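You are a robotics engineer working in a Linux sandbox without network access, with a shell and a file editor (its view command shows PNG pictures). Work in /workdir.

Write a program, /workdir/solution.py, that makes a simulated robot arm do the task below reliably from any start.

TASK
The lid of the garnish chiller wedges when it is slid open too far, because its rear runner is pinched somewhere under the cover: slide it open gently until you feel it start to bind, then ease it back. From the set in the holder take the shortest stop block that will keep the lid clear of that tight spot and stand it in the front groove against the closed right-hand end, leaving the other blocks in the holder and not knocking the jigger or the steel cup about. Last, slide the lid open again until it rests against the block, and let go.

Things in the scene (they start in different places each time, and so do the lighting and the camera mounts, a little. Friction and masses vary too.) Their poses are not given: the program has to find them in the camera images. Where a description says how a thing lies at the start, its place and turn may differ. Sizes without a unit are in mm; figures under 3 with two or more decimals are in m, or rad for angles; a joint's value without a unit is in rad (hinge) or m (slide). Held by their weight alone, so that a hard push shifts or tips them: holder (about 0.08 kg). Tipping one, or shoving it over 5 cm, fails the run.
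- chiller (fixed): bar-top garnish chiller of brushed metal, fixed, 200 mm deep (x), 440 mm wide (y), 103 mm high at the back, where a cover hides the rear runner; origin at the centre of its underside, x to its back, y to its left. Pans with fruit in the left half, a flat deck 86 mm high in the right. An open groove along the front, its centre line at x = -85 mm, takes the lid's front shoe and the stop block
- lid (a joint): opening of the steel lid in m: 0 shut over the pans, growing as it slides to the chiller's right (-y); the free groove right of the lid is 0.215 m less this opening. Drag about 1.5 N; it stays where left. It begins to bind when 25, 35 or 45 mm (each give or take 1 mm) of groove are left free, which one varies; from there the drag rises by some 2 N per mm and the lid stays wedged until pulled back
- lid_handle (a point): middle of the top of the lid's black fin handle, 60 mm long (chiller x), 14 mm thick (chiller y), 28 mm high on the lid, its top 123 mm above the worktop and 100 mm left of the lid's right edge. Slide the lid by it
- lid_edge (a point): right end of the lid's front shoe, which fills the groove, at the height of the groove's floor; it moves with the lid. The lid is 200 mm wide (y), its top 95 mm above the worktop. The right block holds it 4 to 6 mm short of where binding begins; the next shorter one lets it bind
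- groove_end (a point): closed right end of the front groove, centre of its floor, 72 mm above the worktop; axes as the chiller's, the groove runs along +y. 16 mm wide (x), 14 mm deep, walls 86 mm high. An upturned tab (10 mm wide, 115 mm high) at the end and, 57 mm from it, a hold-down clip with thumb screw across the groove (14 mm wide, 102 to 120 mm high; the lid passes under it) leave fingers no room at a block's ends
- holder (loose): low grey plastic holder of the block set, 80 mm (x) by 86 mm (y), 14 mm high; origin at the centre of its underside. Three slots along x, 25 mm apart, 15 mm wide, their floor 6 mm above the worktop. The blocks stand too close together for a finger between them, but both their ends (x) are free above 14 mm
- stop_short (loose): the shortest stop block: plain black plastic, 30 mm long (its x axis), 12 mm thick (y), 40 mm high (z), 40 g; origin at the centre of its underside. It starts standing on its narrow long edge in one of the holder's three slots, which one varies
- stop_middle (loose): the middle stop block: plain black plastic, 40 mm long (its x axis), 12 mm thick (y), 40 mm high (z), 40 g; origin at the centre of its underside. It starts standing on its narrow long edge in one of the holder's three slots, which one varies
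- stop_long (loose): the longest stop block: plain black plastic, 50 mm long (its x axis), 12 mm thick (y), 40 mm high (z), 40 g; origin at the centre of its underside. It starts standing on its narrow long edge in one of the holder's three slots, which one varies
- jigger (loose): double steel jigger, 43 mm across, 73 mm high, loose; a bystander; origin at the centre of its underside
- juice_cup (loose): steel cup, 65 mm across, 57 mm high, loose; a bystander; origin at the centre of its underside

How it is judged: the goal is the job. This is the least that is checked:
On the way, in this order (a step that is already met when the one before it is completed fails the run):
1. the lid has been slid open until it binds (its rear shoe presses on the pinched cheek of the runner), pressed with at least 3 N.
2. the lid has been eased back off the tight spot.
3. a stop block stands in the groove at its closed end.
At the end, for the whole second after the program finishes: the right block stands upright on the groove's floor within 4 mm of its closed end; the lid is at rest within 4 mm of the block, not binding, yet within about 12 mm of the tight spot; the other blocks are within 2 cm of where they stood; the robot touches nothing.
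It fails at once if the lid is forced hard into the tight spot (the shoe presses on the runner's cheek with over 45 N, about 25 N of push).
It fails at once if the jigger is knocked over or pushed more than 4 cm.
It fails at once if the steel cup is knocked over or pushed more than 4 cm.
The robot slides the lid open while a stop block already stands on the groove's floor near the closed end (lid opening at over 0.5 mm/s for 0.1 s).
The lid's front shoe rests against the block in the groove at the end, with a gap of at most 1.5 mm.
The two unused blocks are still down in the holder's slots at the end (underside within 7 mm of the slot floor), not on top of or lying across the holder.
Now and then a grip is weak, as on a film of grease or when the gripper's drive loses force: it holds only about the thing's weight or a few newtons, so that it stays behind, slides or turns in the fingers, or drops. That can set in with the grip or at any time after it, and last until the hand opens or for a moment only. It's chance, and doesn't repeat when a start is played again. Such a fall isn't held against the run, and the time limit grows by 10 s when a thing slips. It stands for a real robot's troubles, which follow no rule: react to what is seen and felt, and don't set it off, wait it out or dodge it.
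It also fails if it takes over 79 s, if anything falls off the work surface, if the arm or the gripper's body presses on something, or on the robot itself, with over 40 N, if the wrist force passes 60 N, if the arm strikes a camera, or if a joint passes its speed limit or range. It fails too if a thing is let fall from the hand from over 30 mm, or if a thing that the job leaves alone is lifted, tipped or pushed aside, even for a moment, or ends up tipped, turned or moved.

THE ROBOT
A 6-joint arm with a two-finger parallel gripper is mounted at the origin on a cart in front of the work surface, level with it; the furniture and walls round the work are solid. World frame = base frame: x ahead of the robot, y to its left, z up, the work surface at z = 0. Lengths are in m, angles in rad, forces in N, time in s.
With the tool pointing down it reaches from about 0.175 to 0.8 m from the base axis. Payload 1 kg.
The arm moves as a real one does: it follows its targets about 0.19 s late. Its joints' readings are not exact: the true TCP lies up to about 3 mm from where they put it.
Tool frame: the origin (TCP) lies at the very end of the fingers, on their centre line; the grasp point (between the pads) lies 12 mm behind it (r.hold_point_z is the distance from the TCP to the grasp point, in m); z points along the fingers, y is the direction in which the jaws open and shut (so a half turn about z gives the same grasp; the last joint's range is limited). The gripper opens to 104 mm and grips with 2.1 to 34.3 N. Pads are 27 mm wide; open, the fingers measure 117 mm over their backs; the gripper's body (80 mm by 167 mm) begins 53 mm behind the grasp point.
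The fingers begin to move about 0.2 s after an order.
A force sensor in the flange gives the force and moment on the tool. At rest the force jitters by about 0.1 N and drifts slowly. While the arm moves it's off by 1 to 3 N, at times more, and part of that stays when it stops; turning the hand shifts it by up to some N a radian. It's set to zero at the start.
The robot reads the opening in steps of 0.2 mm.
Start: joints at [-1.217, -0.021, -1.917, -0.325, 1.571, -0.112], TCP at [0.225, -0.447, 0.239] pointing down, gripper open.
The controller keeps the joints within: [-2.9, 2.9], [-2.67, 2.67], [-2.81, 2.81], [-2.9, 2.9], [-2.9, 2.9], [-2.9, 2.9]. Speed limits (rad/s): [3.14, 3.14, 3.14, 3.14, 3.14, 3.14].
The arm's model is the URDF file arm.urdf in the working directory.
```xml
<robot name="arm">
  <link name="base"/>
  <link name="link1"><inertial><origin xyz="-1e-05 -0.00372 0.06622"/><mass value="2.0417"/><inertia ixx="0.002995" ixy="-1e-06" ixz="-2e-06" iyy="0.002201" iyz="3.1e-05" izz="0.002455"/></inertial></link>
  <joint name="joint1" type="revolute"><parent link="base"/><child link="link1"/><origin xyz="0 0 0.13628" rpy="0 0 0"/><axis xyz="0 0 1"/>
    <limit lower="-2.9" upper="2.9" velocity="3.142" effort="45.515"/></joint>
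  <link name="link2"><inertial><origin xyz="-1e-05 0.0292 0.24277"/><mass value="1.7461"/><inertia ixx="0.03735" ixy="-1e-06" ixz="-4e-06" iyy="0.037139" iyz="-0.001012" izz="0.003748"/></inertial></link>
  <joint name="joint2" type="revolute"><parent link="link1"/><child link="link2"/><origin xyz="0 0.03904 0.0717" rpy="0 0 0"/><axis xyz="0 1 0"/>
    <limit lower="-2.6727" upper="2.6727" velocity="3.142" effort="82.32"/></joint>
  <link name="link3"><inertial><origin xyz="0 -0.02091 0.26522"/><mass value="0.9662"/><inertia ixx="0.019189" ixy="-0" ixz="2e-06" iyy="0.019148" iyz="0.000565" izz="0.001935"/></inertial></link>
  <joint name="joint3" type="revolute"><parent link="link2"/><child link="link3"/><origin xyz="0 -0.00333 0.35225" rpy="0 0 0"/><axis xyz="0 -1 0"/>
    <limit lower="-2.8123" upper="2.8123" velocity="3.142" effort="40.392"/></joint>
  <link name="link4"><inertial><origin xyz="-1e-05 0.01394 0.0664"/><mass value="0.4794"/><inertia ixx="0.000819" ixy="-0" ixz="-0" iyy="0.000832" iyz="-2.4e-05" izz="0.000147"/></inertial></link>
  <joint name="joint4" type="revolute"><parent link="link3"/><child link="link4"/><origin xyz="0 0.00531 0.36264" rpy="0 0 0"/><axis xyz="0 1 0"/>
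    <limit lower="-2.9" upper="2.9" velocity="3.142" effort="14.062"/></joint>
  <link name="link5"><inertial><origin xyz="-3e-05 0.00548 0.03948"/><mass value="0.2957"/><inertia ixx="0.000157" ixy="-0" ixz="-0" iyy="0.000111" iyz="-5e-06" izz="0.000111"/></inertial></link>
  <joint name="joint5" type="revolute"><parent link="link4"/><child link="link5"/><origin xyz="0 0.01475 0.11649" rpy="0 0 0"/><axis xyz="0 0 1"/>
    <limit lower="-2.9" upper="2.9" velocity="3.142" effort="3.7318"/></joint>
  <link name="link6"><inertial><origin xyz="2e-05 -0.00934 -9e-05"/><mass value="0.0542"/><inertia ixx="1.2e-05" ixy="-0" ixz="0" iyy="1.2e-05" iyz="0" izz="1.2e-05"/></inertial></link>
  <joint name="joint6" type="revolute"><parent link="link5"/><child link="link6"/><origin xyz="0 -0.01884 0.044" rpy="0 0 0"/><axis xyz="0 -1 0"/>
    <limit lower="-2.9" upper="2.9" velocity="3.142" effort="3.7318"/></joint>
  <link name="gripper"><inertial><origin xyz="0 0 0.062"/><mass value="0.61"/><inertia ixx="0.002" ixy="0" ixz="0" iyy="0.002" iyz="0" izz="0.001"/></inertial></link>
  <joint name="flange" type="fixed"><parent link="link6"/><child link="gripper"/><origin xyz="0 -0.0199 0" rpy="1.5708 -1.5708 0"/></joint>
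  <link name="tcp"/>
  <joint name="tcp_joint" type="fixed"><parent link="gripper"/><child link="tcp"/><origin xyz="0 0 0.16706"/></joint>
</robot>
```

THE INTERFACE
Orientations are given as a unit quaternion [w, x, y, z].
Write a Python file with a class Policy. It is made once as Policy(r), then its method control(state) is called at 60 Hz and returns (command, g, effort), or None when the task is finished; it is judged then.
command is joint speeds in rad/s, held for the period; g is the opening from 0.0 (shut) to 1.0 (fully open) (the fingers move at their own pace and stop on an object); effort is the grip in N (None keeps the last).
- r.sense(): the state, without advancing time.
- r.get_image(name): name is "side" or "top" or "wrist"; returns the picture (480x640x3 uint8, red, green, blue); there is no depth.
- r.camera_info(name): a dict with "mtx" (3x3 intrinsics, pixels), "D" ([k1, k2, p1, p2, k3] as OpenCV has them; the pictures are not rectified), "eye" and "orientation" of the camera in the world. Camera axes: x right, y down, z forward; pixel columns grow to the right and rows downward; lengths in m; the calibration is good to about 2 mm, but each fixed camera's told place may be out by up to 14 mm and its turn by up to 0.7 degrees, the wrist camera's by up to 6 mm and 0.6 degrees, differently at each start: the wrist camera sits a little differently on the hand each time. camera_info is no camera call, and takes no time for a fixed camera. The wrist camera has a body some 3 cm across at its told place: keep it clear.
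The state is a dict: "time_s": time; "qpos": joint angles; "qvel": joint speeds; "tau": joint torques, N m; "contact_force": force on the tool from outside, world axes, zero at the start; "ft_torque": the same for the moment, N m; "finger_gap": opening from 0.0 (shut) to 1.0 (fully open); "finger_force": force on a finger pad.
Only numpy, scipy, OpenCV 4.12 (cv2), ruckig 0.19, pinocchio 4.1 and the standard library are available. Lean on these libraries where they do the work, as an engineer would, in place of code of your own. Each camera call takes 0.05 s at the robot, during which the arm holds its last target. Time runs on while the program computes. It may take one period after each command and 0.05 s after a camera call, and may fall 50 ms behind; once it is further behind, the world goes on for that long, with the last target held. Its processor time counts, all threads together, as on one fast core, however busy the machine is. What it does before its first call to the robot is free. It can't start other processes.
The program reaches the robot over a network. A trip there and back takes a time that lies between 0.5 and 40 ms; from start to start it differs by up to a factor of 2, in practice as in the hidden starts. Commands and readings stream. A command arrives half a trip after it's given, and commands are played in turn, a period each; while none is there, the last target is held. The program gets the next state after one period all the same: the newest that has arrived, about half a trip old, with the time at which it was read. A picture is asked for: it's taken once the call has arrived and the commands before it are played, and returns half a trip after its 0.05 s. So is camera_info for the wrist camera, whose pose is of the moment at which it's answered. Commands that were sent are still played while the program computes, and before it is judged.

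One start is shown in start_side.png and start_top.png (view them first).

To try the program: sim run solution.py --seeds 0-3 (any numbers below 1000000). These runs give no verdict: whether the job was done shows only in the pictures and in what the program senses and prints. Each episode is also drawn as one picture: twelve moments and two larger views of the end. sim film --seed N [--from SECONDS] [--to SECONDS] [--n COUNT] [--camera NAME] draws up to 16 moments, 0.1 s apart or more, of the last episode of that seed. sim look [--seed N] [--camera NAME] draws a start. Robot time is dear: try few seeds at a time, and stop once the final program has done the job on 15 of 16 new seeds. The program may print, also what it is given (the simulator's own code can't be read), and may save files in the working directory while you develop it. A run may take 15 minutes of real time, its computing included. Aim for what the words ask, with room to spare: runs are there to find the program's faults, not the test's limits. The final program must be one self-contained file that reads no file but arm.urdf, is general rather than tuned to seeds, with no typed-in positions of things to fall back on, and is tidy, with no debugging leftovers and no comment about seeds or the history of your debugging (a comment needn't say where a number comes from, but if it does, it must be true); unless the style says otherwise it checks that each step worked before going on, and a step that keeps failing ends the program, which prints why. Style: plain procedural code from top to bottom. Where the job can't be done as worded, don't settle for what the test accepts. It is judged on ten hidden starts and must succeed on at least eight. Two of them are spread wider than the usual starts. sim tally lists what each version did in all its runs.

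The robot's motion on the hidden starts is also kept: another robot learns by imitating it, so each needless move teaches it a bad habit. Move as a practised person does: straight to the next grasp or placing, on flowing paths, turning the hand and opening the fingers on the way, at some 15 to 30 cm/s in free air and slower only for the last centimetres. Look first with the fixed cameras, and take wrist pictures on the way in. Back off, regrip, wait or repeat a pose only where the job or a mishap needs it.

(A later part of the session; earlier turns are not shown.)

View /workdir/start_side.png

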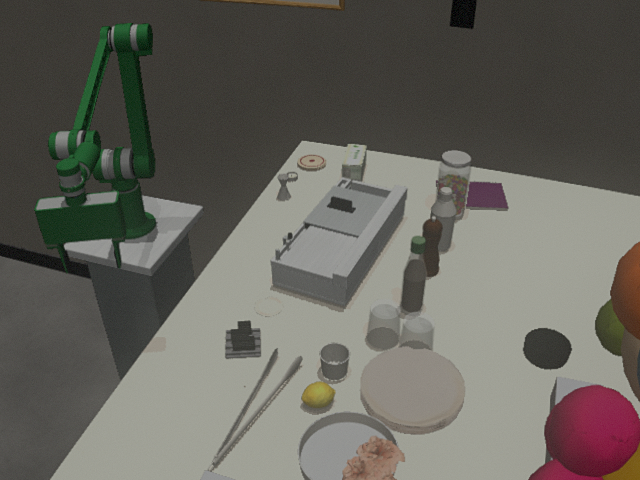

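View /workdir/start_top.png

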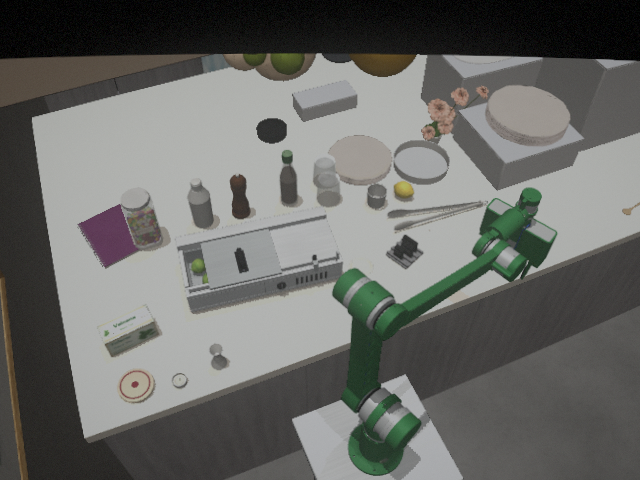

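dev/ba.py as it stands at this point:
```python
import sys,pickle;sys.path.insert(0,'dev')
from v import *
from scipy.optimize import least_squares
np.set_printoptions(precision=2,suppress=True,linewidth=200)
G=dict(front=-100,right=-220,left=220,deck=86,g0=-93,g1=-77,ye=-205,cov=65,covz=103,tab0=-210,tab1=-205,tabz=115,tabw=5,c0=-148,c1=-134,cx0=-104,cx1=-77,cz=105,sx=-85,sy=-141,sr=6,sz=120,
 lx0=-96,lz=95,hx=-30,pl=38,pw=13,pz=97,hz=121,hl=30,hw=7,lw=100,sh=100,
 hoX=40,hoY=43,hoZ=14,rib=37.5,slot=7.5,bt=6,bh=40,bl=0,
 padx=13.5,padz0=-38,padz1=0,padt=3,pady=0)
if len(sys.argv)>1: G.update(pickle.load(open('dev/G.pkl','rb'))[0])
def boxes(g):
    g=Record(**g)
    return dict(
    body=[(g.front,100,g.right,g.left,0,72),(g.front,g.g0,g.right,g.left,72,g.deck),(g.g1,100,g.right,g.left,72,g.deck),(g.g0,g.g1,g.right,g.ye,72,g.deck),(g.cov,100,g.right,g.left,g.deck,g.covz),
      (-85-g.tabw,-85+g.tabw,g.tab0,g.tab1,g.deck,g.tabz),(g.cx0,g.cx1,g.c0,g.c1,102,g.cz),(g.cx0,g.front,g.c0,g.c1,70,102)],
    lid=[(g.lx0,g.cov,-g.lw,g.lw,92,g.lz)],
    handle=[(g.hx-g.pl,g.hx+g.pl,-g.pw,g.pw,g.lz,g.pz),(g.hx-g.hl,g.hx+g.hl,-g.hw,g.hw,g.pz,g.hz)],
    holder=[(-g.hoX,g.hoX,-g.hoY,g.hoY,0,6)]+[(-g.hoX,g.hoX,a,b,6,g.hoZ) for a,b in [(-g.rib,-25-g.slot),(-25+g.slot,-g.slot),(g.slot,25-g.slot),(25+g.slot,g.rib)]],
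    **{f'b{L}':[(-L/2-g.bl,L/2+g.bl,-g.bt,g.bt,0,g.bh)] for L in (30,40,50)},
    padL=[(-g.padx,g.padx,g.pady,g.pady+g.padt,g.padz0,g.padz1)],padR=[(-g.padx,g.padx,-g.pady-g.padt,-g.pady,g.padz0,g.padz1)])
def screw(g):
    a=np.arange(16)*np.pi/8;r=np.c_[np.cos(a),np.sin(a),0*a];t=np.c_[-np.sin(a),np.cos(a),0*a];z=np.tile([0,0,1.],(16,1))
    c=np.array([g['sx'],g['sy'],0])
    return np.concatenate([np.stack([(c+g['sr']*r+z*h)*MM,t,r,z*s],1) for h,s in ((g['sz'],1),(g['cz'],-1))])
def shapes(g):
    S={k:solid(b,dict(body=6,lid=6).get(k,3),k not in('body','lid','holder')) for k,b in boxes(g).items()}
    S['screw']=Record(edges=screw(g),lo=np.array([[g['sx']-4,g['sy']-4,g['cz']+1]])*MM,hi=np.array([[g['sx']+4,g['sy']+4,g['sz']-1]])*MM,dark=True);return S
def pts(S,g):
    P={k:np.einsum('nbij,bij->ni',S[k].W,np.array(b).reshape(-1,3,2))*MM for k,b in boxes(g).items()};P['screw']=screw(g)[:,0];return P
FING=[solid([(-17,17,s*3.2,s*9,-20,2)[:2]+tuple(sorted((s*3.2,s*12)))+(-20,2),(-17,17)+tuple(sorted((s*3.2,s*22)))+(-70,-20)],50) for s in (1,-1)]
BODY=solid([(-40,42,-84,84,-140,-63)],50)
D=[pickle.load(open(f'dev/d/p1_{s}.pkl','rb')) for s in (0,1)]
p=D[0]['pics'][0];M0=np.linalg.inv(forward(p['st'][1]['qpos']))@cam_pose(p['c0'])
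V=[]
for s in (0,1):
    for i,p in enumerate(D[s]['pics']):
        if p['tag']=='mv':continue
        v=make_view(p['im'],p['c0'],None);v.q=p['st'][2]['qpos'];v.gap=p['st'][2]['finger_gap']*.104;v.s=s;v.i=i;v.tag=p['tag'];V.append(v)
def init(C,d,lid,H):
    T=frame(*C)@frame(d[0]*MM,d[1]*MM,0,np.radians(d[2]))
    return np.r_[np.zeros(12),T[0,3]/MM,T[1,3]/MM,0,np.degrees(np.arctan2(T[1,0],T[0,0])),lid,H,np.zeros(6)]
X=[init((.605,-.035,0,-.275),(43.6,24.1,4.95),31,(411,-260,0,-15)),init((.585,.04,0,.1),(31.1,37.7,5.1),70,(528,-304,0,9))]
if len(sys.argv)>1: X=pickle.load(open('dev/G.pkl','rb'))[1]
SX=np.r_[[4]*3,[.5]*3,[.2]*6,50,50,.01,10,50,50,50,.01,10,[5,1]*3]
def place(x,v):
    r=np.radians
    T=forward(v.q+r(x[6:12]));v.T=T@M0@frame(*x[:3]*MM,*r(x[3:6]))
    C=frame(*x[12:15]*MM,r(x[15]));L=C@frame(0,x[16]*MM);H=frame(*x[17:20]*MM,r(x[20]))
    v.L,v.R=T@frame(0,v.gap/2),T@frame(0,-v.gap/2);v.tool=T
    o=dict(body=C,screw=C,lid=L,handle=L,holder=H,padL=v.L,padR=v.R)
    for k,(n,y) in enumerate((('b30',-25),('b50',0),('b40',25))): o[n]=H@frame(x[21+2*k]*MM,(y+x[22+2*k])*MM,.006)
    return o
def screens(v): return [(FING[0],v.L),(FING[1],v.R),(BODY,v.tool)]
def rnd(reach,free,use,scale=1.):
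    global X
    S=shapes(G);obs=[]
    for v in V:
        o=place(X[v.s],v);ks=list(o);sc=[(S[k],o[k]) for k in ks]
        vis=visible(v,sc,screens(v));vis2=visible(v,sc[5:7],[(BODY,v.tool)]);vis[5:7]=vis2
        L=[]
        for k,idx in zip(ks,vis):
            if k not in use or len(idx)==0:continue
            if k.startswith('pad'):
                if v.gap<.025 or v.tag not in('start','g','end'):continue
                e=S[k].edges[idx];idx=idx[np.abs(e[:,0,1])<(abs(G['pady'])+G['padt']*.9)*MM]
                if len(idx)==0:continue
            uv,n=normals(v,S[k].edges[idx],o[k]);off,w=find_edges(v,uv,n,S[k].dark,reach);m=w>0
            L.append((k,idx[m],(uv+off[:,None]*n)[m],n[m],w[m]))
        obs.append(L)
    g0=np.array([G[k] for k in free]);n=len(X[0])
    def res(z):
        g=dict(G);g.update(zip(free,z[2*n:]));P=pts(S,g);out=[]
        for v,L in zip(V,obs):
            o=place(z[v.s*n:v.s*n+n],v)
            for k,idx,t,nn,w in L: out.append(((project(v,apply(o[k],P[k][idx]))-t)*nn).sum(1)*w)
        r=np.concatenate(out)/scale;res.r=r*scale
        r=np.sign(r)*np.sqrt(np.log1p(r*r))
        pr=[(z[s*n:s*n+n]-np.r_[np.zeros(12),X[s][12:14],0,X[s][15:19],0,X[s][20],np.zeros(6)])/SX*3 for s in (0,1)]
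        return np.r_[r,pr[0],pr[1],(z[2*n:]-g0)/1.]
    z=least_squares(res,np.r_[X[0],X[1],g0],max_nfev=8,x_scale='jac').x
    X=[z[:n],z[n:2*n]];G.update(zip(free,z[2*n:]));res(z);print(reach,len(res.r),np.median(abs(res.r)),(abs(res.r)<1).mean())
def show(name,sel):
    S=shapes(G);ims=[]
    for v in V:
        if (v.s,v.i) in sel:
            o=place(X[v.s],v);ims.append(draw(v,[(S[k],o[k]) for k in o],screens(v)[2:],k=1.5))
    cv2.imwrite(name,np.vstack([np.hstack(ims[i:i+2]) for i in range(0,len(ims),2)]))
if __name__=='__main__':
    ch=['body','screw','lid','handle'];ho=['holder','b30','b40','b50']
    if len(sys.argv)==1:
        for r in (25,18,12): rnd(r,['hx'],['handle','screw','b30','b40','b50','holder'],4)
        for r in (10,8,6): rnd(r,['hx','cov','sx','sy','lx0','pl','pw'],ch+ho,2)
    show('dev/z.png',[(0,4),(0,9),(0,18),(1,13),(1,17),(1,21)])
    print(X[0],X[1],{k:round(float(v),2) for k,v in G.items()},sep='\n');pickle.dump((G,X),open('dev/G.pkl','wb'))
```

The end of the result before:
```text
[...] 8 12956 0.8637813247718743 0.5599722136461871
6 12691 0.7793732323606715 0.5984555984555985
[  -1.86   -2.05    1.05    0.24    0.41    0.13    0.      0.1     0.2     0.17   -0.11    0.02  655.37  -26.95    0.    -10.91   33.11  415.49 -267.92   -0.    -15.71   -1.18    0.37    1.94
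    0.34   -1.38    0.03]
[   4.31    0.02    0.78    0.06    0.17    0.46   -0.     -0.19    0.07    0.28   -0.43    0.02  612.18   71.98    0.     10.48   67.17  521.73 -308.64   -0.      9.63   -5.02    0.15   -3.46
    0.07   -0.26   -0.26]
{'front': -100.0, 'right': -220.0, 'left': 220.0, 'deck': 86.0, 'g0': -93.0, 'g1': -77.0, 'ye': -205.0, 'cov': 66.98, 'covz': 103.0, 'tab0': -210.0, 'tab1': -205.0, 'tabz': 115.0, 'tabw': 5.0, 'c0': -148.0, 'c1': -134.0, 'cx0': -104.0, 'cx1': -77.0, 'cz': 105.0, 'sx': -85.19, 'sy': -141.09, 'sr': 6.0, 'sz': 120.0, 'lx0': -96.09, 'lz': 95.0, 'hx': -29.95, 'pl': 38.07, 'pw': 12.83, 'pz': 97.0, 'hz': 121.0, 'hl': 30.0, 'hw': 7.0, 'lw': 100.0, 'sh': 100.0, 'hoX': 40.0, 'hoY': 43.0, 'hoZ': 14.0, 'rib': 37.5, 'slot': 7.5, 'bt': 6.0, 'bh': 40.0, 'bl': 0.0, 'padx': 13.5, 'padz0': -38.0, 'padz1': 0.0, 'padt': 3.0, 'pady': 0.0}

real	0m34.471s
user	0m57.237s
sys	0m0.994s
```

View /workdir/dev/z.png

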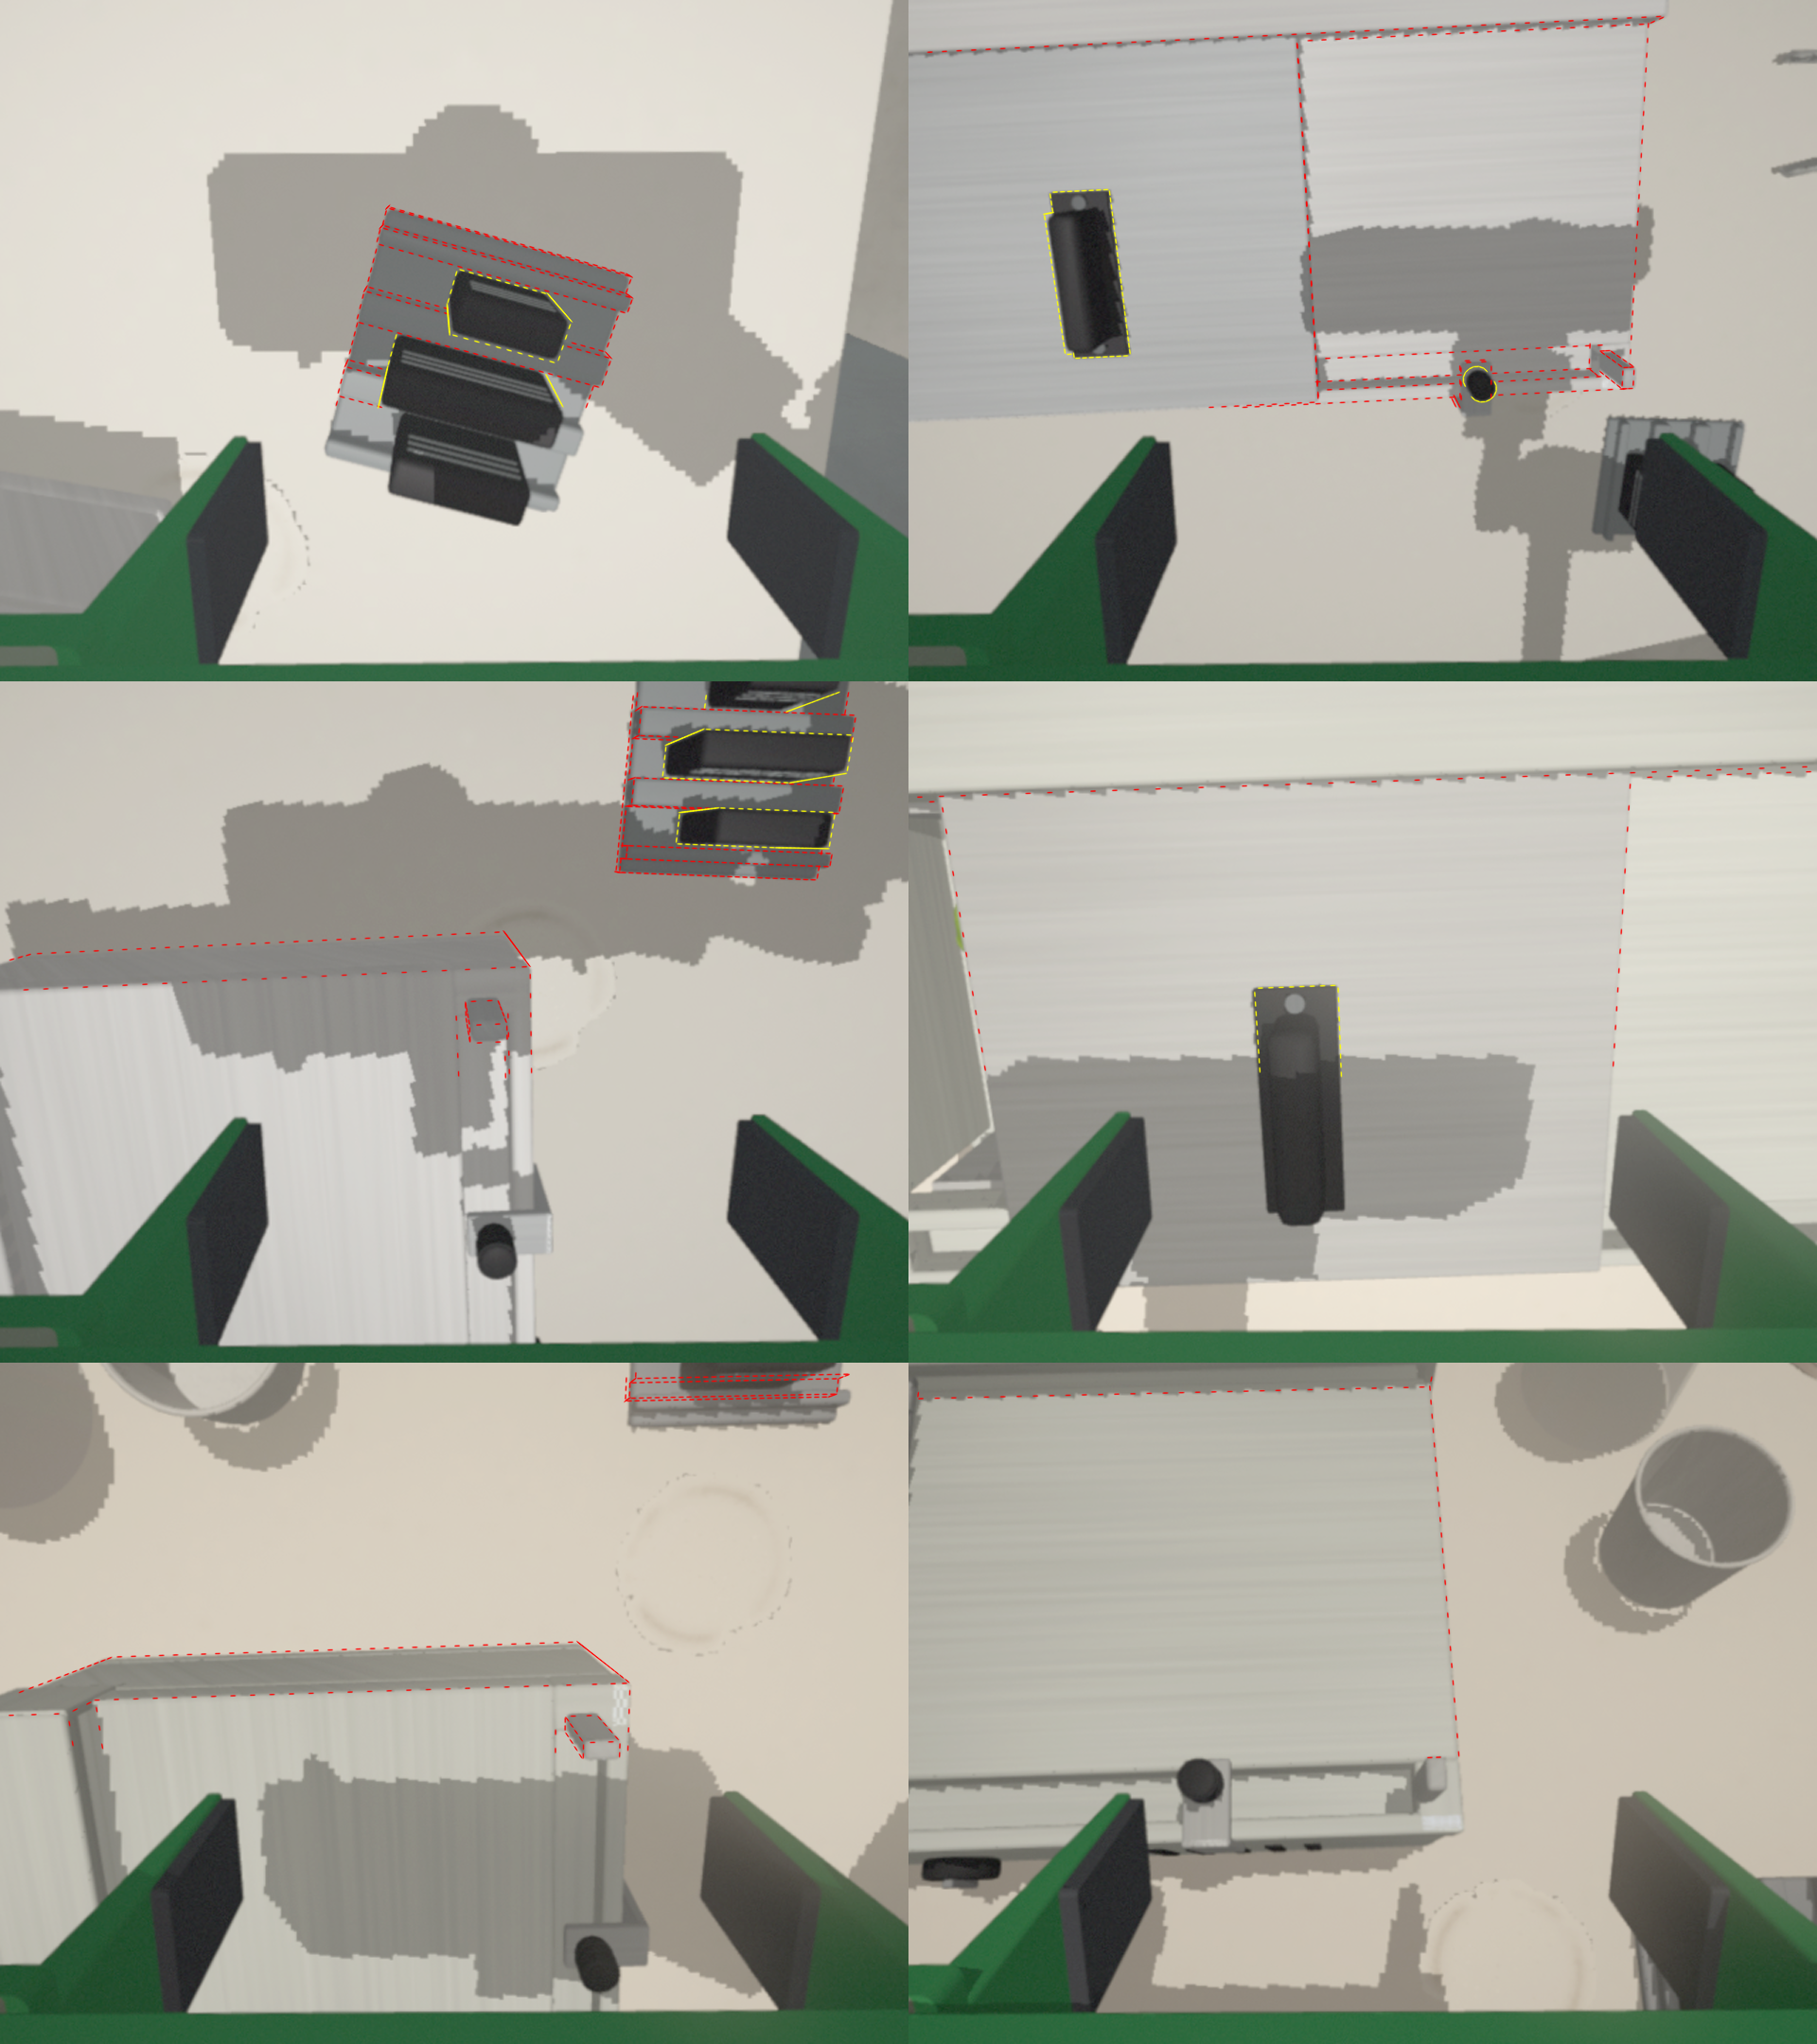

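```bash
cd /workdir; export OMP_NUM_THREADS=1 OPENBLAS_NUM_THREADS=1; sed -i 's/BODY=solid(\[(-40,42,-84,84,-140,-63)\],50)/BODY=solid([(-40,8,-84,84,-140,-65)],50)/' dev/ba.py; cat > dev/ba2.py <<'E'
import sys;sys.argv.append('1');sys.path.insert(0,'dev')
import ba;from ba import *
ch=['body','screw','lid','handle'];ho=['holder','b30','b40','b50']
ba.X[1][18]+=8;ba.X[1][21:]=0
for r in (6,4): rnd(r,['hx'],ch,1)
for r in (14,10,6): rnd(r,['hx'],ch+ho[1:],2)
rnd(5,['hx'],ch+ho,1)
show('dev/z.png',[(0,4),(1,4),(0,18),(1,13),(1,17),(1,21)])
print(ba.X[0],ba.X[1],{k:round(float(v),2) for k,v in G.items()},sep='\n');pickle.dump((G,ba.X),open('dev/G.pkl','wb'))
E
time python3 dev/ba2.py
```

View /workdir/dev/z.png

```text
6 8658 0.6382080578661851 0.6584661584661584
4 8485 0.5858747487924673 0.6834413671184443
14 11833 0.8006520994107111 0.5843826586664413
10 11901 0.7629416127628434 0.6161667086799428
6 11807 0.7148868355943822 0.6447869907681884
5 20808 0.6590844740585653 0.6578239138792772
[  -2.06   -1.76    0.96    0.25    0.46    0.19    0.      0.17    0.31    0.25   -0.12    0.01  655.84  -27.31    0.    -10.99   33.22  415.71 -268.06   -0.    -15.52   -1.39    0.42    1.99
    0.01   -1.23   -0.  ]
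[   4.64   -0.7     0.25    0.13    0.13    0.2    -0.      0.06    0.15    0.19   -0.11    0.03  613.53   73.11    0.     10.37   67.9   520.64 -295.6    -0.      9.58   -3.      0.18   -0.28
    0.13    2.5    -0.3 ]
{'front': -100.0, 'right': -220.0, 'left': 220.0, 'deck': 86.0, 'g0': -93.0, 'g1': -77.0, 'ye': -205.0, 'cov': 66.98, 'covz': 103.0, 'tab0': -210.0, 'tab1': -205.0, 'tabz': 115.0, 'tabw': 5.0, 'c0': -148.0, 'c1': -134.0, 'cx0': -104.0, 'cx1': -77.0, 'cz': 105.0, 'sx': -85.19, 'sy': -141.09, 'sr': 6.0, 'sz': 120.0, 'lx0': -96.09, 'lz': 95.0, 'hx': -30.38, 'pl': 38.07, 'pw': 12.83, 'pz': 97.0, 'hz': 121.0, 'hl': 30.0, 'hw': 7.0, 'lw': 100.0, 'sh': 100.0, 'hoX': 40.0, 'hoY': 43.0, 'hoZ': 14.0, 'rib': 37.5, 'slot': 7.5, 'bt': 6.0, 'bh': 40.0, 'bl': 0.0, 'padx': 13.5, 'padz0': -38.0, 'padz1': 0.0, 'padt': 3.0, 'pady': 0.0}

real	0m30.559s
user	0m30.047s
sys	0m0.916s
```

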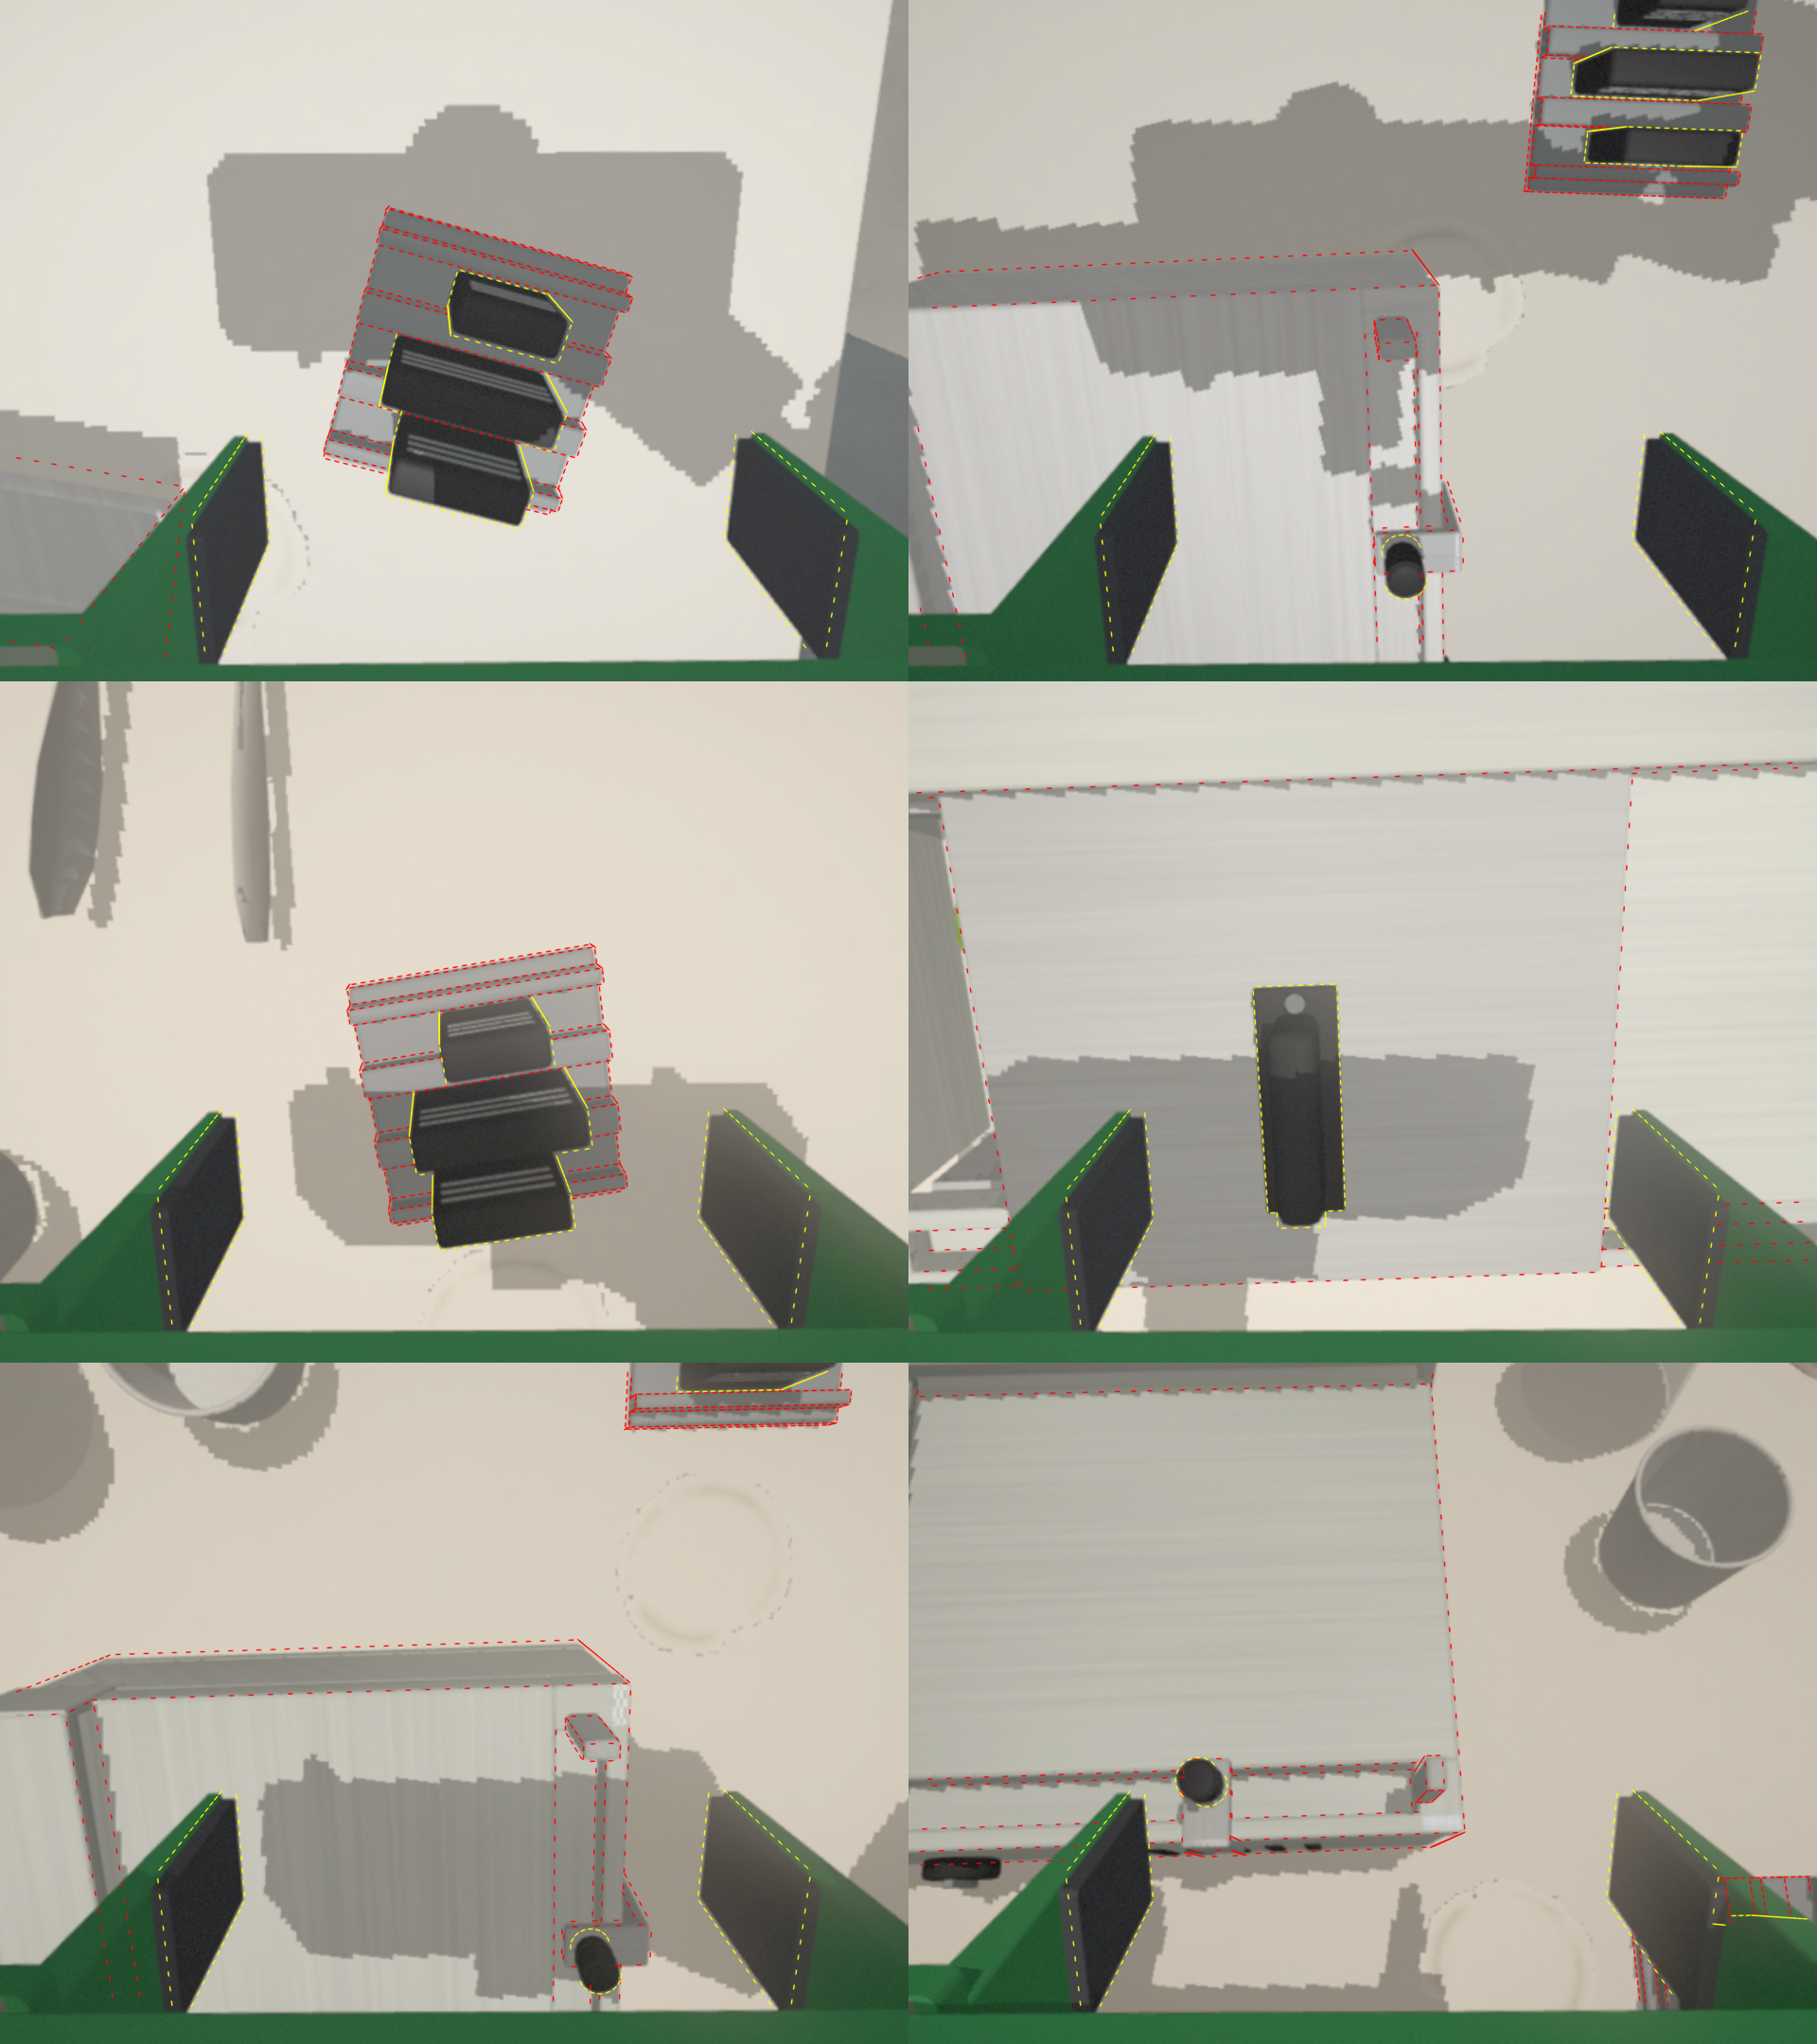

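```bash
cd /workdir; export OMP_NUM_THREADS=1 OPENBLAS_NUM_THREADS=1; cat > dev/ba3.py <<'E'
import sys;sys.argv.append('1');sys.path.insert(0,'dev')
import ba;from ba import *
X=ba.X
G.setdefault('sz0',108);G.setdefault('f',0);G.setdefault('k',0)
for k,v in dict(ax=12.5,az=0,bx=-13,ex=13.5,ez=-38,cx=-13.5,pt=3.2).items():G.setdefault(k,v)
def screw2(g):
    g=dict(g);g['cz']=g['sz0'];return screw0(g)
screw0=ba.screw;ba.screw=screw2
def padpts(g,s):
    g=Record(**g);A=(g.ax,0,g.az);B=(g.bx,0,g.az);C=(g.cx,0,g.ez);Dd=(g.ax,g.pt,g.az);E=(g.ex,g.pt,g.ez);F=(g.cx,g.pt,g.ez)
    rows=[]
    for a,b,o,lo,hi,n in((A,B,(0,-1,1),.1,.9,10),(B,C,(-1,-1,0),.08,.6,10),(A,Dd,(1,0,1),.25,.6,2),(Dd,E,(1,1,0),.1,.9,8),(E,F,(0,1,-1),.1,.7,8)):
        a,b=np.array(a,float),np.array(b,float)
        for f in np.linspace(lo,hi,n): rows.append([(a+f*(b-a))*MM,(b-a)/np.linalg.norm(b-a),o,(0,0,0)])
    return np.array(rows)*(1,s,1)
free=['hx','cov','sx','sy','sr','sz0','sz','lx0','pl','pw','pz','hz','hl','tab0','tab1','tabw','c0','c1','cx0','cx1','cz','front','g0','g1','ye','rib','hoX','hoY','bt','bh','bl','ax','az','bx','ex','cx','pt','ez']
n=len(X[0]);nv=len(V);PV=np.zeros((nv,6));SV=np.r_[.4,.4,.4,.06,.06,.06];G0=dict(G);G0.update(sx=-85,sy=-141,hx=-30,cov=67,lx0=-96,pl=38,pw=13)
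def place2(x,v,d):
    o=place(x,v);J=v.tool@frame(*d[:3]*MM,*np.radians(d[3:]))@np.linalg.inv(v.tool)
    v.T=J@v.T;o['padL']=v.L=J@v.L;o['padR']=v.R=J@v.R;v.tool=J@v.tool;return o
for it,reach in enumerate((5,4,4,3,3,3,3,3)):
    S=shapes(G);S['padL'].edges=padpts(G,1);S['padR'].edges=padpts(G,-1)
    def PP(g):
        S2=S;P=pts(S,g);P['padL']=padpts(g,1)[:,0];P['padR']=padpts(g,-1)[:,0];return P
    N=2*n+len(free)+6*nv;H=np.zeros((N,N));b=np.zeros(N);allr=[];P0=PP(G);PD=[PP({**G,k:G[k]+.01}) for k in free]
    for j,v in enumerate(V):
        o=place2(X[v.s],v,PV[j]);ks=list(o);sc=[(S[k],o[k]) for k in ks]
        vis=visible(v,sc,screens(v));L=[]
        for k,idx in zip(ks,vis):
            if k.startswith('pad'):
                if v.gap<.05 or v.tag not in('start','g','mid'):continue
                idx=np.arange(len(S[k].edges))
            if len(idx)==0:continue
            uv,nn=normals(v,S[k].edges[idx],o[k]);off,w=find_edges(v,uv,nn,S[k].dark,reach);m=w>0
            L.append((k,idx[m],(uv+off[:,None]*nn)[m],nn[m],w[m]*(1 if S[k].dark else .6)))
        def res(x,d,P):
            o=place2(x,v,d);return np.concatenate([((project(v,apply(o[k],P[k][idx]))-t)*nn).sum(1) for k,idx,t,nn,w in L])
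        r=res(X[v.s],PV[j],P0);w=np.concatenate([l[4] for l in L])**2/(1+(r/.6)**2);allr.append(r)
        J=np.array([res(X[v.s]+.01*e,PV[j],P0) for e in np.eye(n)]+[res(X[v.s],PV[j],P) for P in PD]+[res(X[v.s],PV[j]+.01*e,P0) for e in np.eye(6)]).T;J=(J-r[:,None])/.01
        I=np.r_[v.s*n+np.arange(n),2*n+np.arange(len(free)),2*n+len(free)+6*j+np.arange(6)]
        H[np.ix_(I,I)]+=J.T@(J*w[:,None]);b[I]+=J.T@(w*r)
    sig=np.r_[SX,SX,[.3 if k in('front','g0','g1','sz','hoX','hoY') else 2 for k in free],np.tile(SV,nv)]
    dev=np.r_[np.concatenate([x*np.r_[np.ones(12),0,0,1,0,0,0,0,1,0,np.ones(6)] for x in X]),[G[k]-G0[k] for k in free],PV.ravel()]
    d=-np.linalg.solve(H+np.diag(1/sig**2),b+dev/sig**2)
    X=[X[0]+d[:n],X[1]+d[n:2*n]];PV+=d[2*n+len(free):].reshape(-1,6)
    for k,e in zip(free,d[2*n:]):G[k]+=e
    r=np.concatenate(allr);print(len(r),np.median(abs(r)))
print(X[0],X[1],{k:round(float(G[k]),2) for k in free},sep='\n');print(PV.std(0));print(PV[:24])
pickle.dump((G,X),open('dev/G3.pkl','wb'))
ims=[]
for j,v in enumerate(V):
    if v.tag=='start':
        o=place2(X[v.s],v,PV[j]);a=cv2.resize((255*(v.im[:,:,::-1]/255.)**.6).astype(np.uint8),None,fx=3,fy=3,interpolation=2)
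        for k in('padL','padR'):
            for p in project(v,apply(o[k],S[k].edges[:,0])): cv2.circle(a,tuple(((p+.5)*3).astype(int)),2,(0,0,255),-1)
        ims.append(a[850:])
cv2.imwrite('dev/z.png',np.vstack(ims))
E
time python3 dev/ba3.py
```

View /workdir/dev/z.png

```text
21205 0.758659675717293
21209 0.5219254493713177
21284 0.4591729938984058
20983 0.41647243499756426
21029 0.40769332647324386
21047 0.4016925990581478
21039 0.39732909202578814
21040 0.39452439546585927
[  -2.14   -1.89    1.12    0.32    0.46    0.16    0.      0.06    0.17    0.2    -0.11   -0.06  655.06  -26.68   -0.    -10.98   33.01  415.16 -267.7     0.    -15.73   -1.09    0.04    2.02
    0.06   -1.44    0.01]
[   4.6    -0.86    0.54    0.2     0.14    0.14   -0.      0.07    0.11    0.12   -0.09   -0.04  613.24   73.37   -0.     10.39   67.95  520.66 -295.34    0.      9.63   -2.88    0.01   -0.26
    0.1     2.6     0.06]
{'hx': -30.14, 'cov': 67.31, 'sx': -84.96, 'sy': -141.25, 'sr': 5.71, 'sz0': 108.89, 'sz': 119.88, 'lx0': -96.06, 'pl': 37.92, 'pw': 12.88, 'pz': 97.38, 'hz': 118.97, 'hl': 29.5, 'tab0': -210.89, 'tab1': -205.7, 'tabw': 4.76, 'c0': -148.16, 'c1': -134.51, 'cx0': -102.78, 'cx1': -77.03, 'cz': 106.19, 'front': -99.74, 'g0': -93.09, 'g1': -76.9, 'ye': -205.52, 'rib': 37.82, 'hoX': 39.75, 'hoY': 42.63, 'bt': 5.48, 'bh': 39.62, 'bl': -0.42, 'ax': 11.85, 'az': -0.67, 'bx': -12.76, 'ex': 12.16, 'cx': -12.78, 'pt': 3.05, 'ez': -41.28}
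[0.09 0.11 0.13 0.02 0.01 0.01]
[[-0.03  0.03  0.03 -0.01  0.   -0.  ]
 [ 0.1   0.24  0.06 -0.03 -0.01 -0.01]
 [ 0.17  0.34  0.   -0.03 -0.02 -0.01]
 [ 0.07  0.06 -0.27  0.01 -0.02 -0.02]
 [-0.07  0.   -0.07 -0.01 -0.    0.01]
 [-0.04 -0.03  0.13  0.01 -0.02 -0.02]
 [ 0.02  0.13  0.08  0.02  0.01 -0.02]
 [-0.02 -0.02  0.05 -0.   -0.01  0.02]
 [-0.06 -0.24  0.04  0.   -0.    0.02]
 [ 0.07 -0.22 -0.12  0.01 -0.    0.01]
 [ 0.17  0.02 -0.25 -0.01  0.01  0.  ]
 [-0.1  -0.09  0.15 -0.02  0.   -0.  ]
 [ 0.03 -0.05  0.06 -0.01  0.01  0.03]
 [-0.07  0.    0.13  0.01  0.02  0.02]
 [-0.09 -0.06 -0.23 -0.03 -0.   -0.  ]
 [ 0.1   0.08 -0.1  -0.   -0.02 -0.01]
 [ 0.07  0.06 -0.03 -0.01  0.01  0.01]
 [ 0.09  0.08  0.01 -0.02 -0.    0.  ]
 [-0.04  0.03  0.    0.02  0.02 -0.  ]
 [-0.02  0.02  0.    0.02  0.01 -0.  ]
 [-0.03  0.01 -0.    0.02  0.01 -0.01]
 [-0.04  0.    0.01  0.02  0.01 -0.01]
 [-0.03  0.01  0.    0.02  0.01 -0.01]
 [-0.    0.    0.    0.   -0.   -0.  ]]

real	0m17.118s
user	0m16.457s
sys	0m0.903s
```

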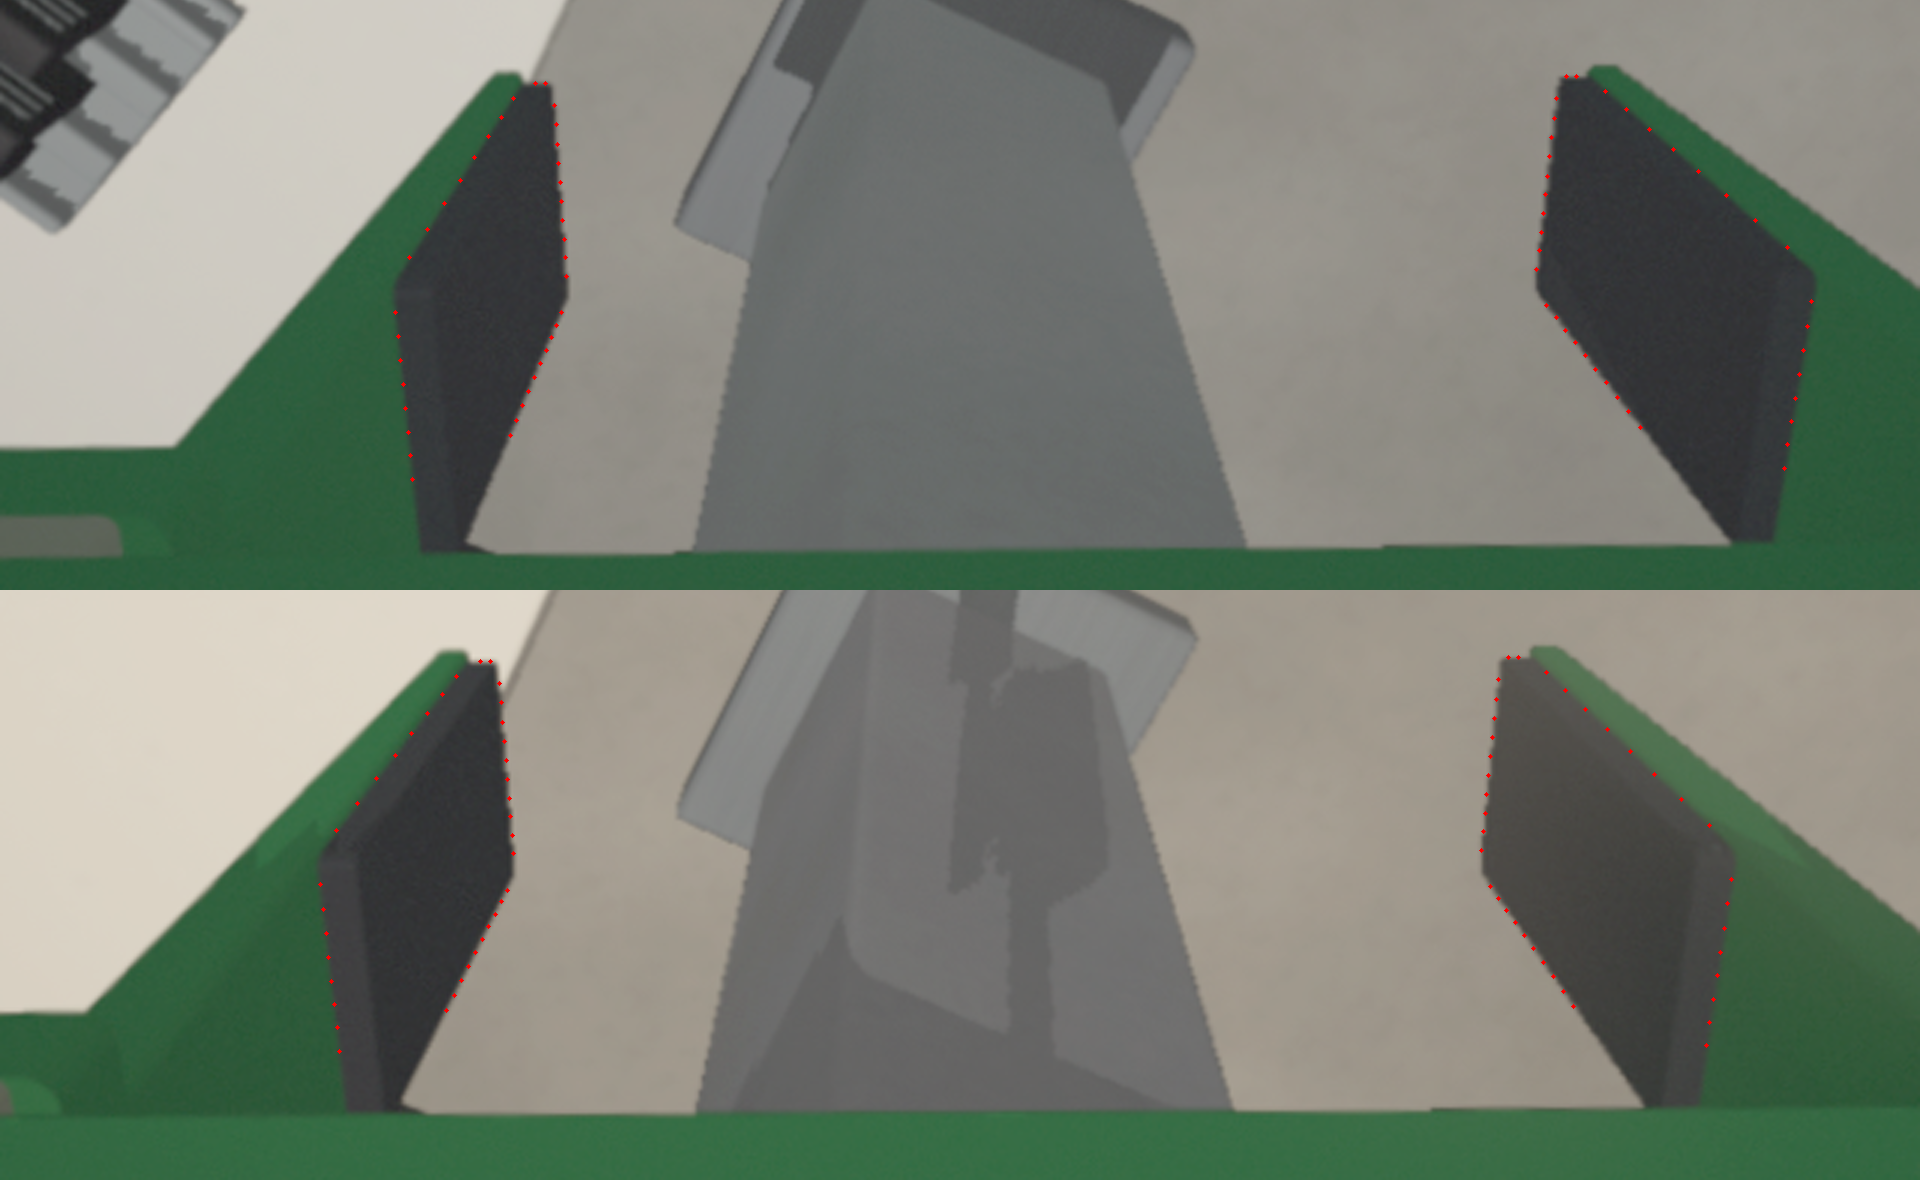

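```bash
cd /workdir; export OMP_NUM_THREADS=1 OPENBLAS_NUM_THREADS=1; cat > dev/t4.py <<'E'
import sys;sys.argv.append('1');sys.path.insert(0,'dev')
import ba;from ba import *
from scipy.interpolate import CubicHermiteSpline
G3,X=pickle.load(open('dev/G3.pkl','rb'));S=shapes(G3)
for s in (0,1):
    sts={l[0]['time_s']:l[0] for l in D[s]['log']}
    for p in D[s]['pics']:
        for a in p['st']:sts[a['time_s']]=a
    ts=sorted(sts);sp=CubicHermiteSpline(ts,[sts[t]['qpos'] for t in ts],[sts[t]['qvel'] for t in ts])
    from scipy.interpolate import interp1d
    sp=interp1d(ts,[sts[t]['qpos'] for t in ts],axis=0)
    for i,p in enumerate(D[s]['pics']):
        if p['tag']!='mv':continue
        v=make_view(p['im'],p['c0'] if 'c0' in p else D[s]['pics'][0]['c0'],None);v.gap=.104;t0,t1=p['st'][0]['time_s'],p['st'][2]['time_s'];sc_=[]
        dts=np.arange(-.12,.03,.004)
        for dt in dts:
            v.q=sp(t1+dt);o=place(X[s],v);ks=[k for k in o if 'pad' not in k];sc=[(S[k],o[k]) for k in ks];tot=0
            for k,idx in zip(ks,visible(v,sc,screens(v))):
                if len(idx):
                    uv,nn=normals(v,S[k].edges[idx],o[k]);off,w=find_edges(v,uv,nn,S[k].dark,3);tot+=(w*np.exp(-off**2/2)).sum()
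            sc_.append(tot)
        sp_=np.linalg.norm(forward(sp(t1))[:3,3]-forward(sp(t0))[:3,3])/(t1-t0)
        print(s,i,round(t1-t0,4),'best dt',round(dts[np.argmax(sc_)],3),'speed',round(sp_,3),round(max(sc_)),round(np.median(sc_)))
    # velocity reading against differenced positions
    L=D[s]['log'];t=np.array([l[0]['time_s'] for l in L[:45]]);q=np.array([l[0]['qpos'] for l in L[:45]]);qd=np.array([l[0]['qvel'] for l in L[:45]])
    print(np.c_[t*1000,np.gradient(q[:,0],t)*100,qd[:,0]*100][20:40:2].T)
E
python3 dev/t4.py
```

```text
0 1 0.0666 best dt -0.06 speed 0.346 231 56
0 3 0.0584 best dt -0.048 speed 0.15 374 258
0 10 0.0583 best dt -0.048 speed 0.169 395 133
0 12 0.0583 best dt -0.048 speed 0.152 268 117
0 15 0.0583 best dt -0.052 speed 0.173 146 50
[[450.   483.3  516.7  550.   583.3  616.7  650.   683.3  716.7  750.  ]
 [ 19.18  24.97  31.11  37.36  43.74  49.49  54.4   58.81  62.31  64.76]
 [ 19.31  24.93  31.03  37.43  43.58  49.55  54.55  58.7   62.2   64.93]]
1 1 0.0583 best dt -0.052 speed 0.265 203 79
1 3 0.0584 best dt -0.048 speed 0.153 385 278
1 10 0.0583 best dt -0.052 speed 0.16 428 112
1 12 0.0583 best dt -0.052 speed 0.152 232 117
1 15 0.0667 best dt -0.06 speed 0.166 176 19
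[[458.3  491.7  525.   558.3  591.7  625.   658.3  691.7  725.   758.3 ]
 [ 18.3   23.08  27.74  32.52  36.92  40.75  44.06  46.54  48.28  49.68]
 [ 18.31  22.93  27.77  32.48  36.86  40.78  43.89  46.48  48.41  49.66]]
```

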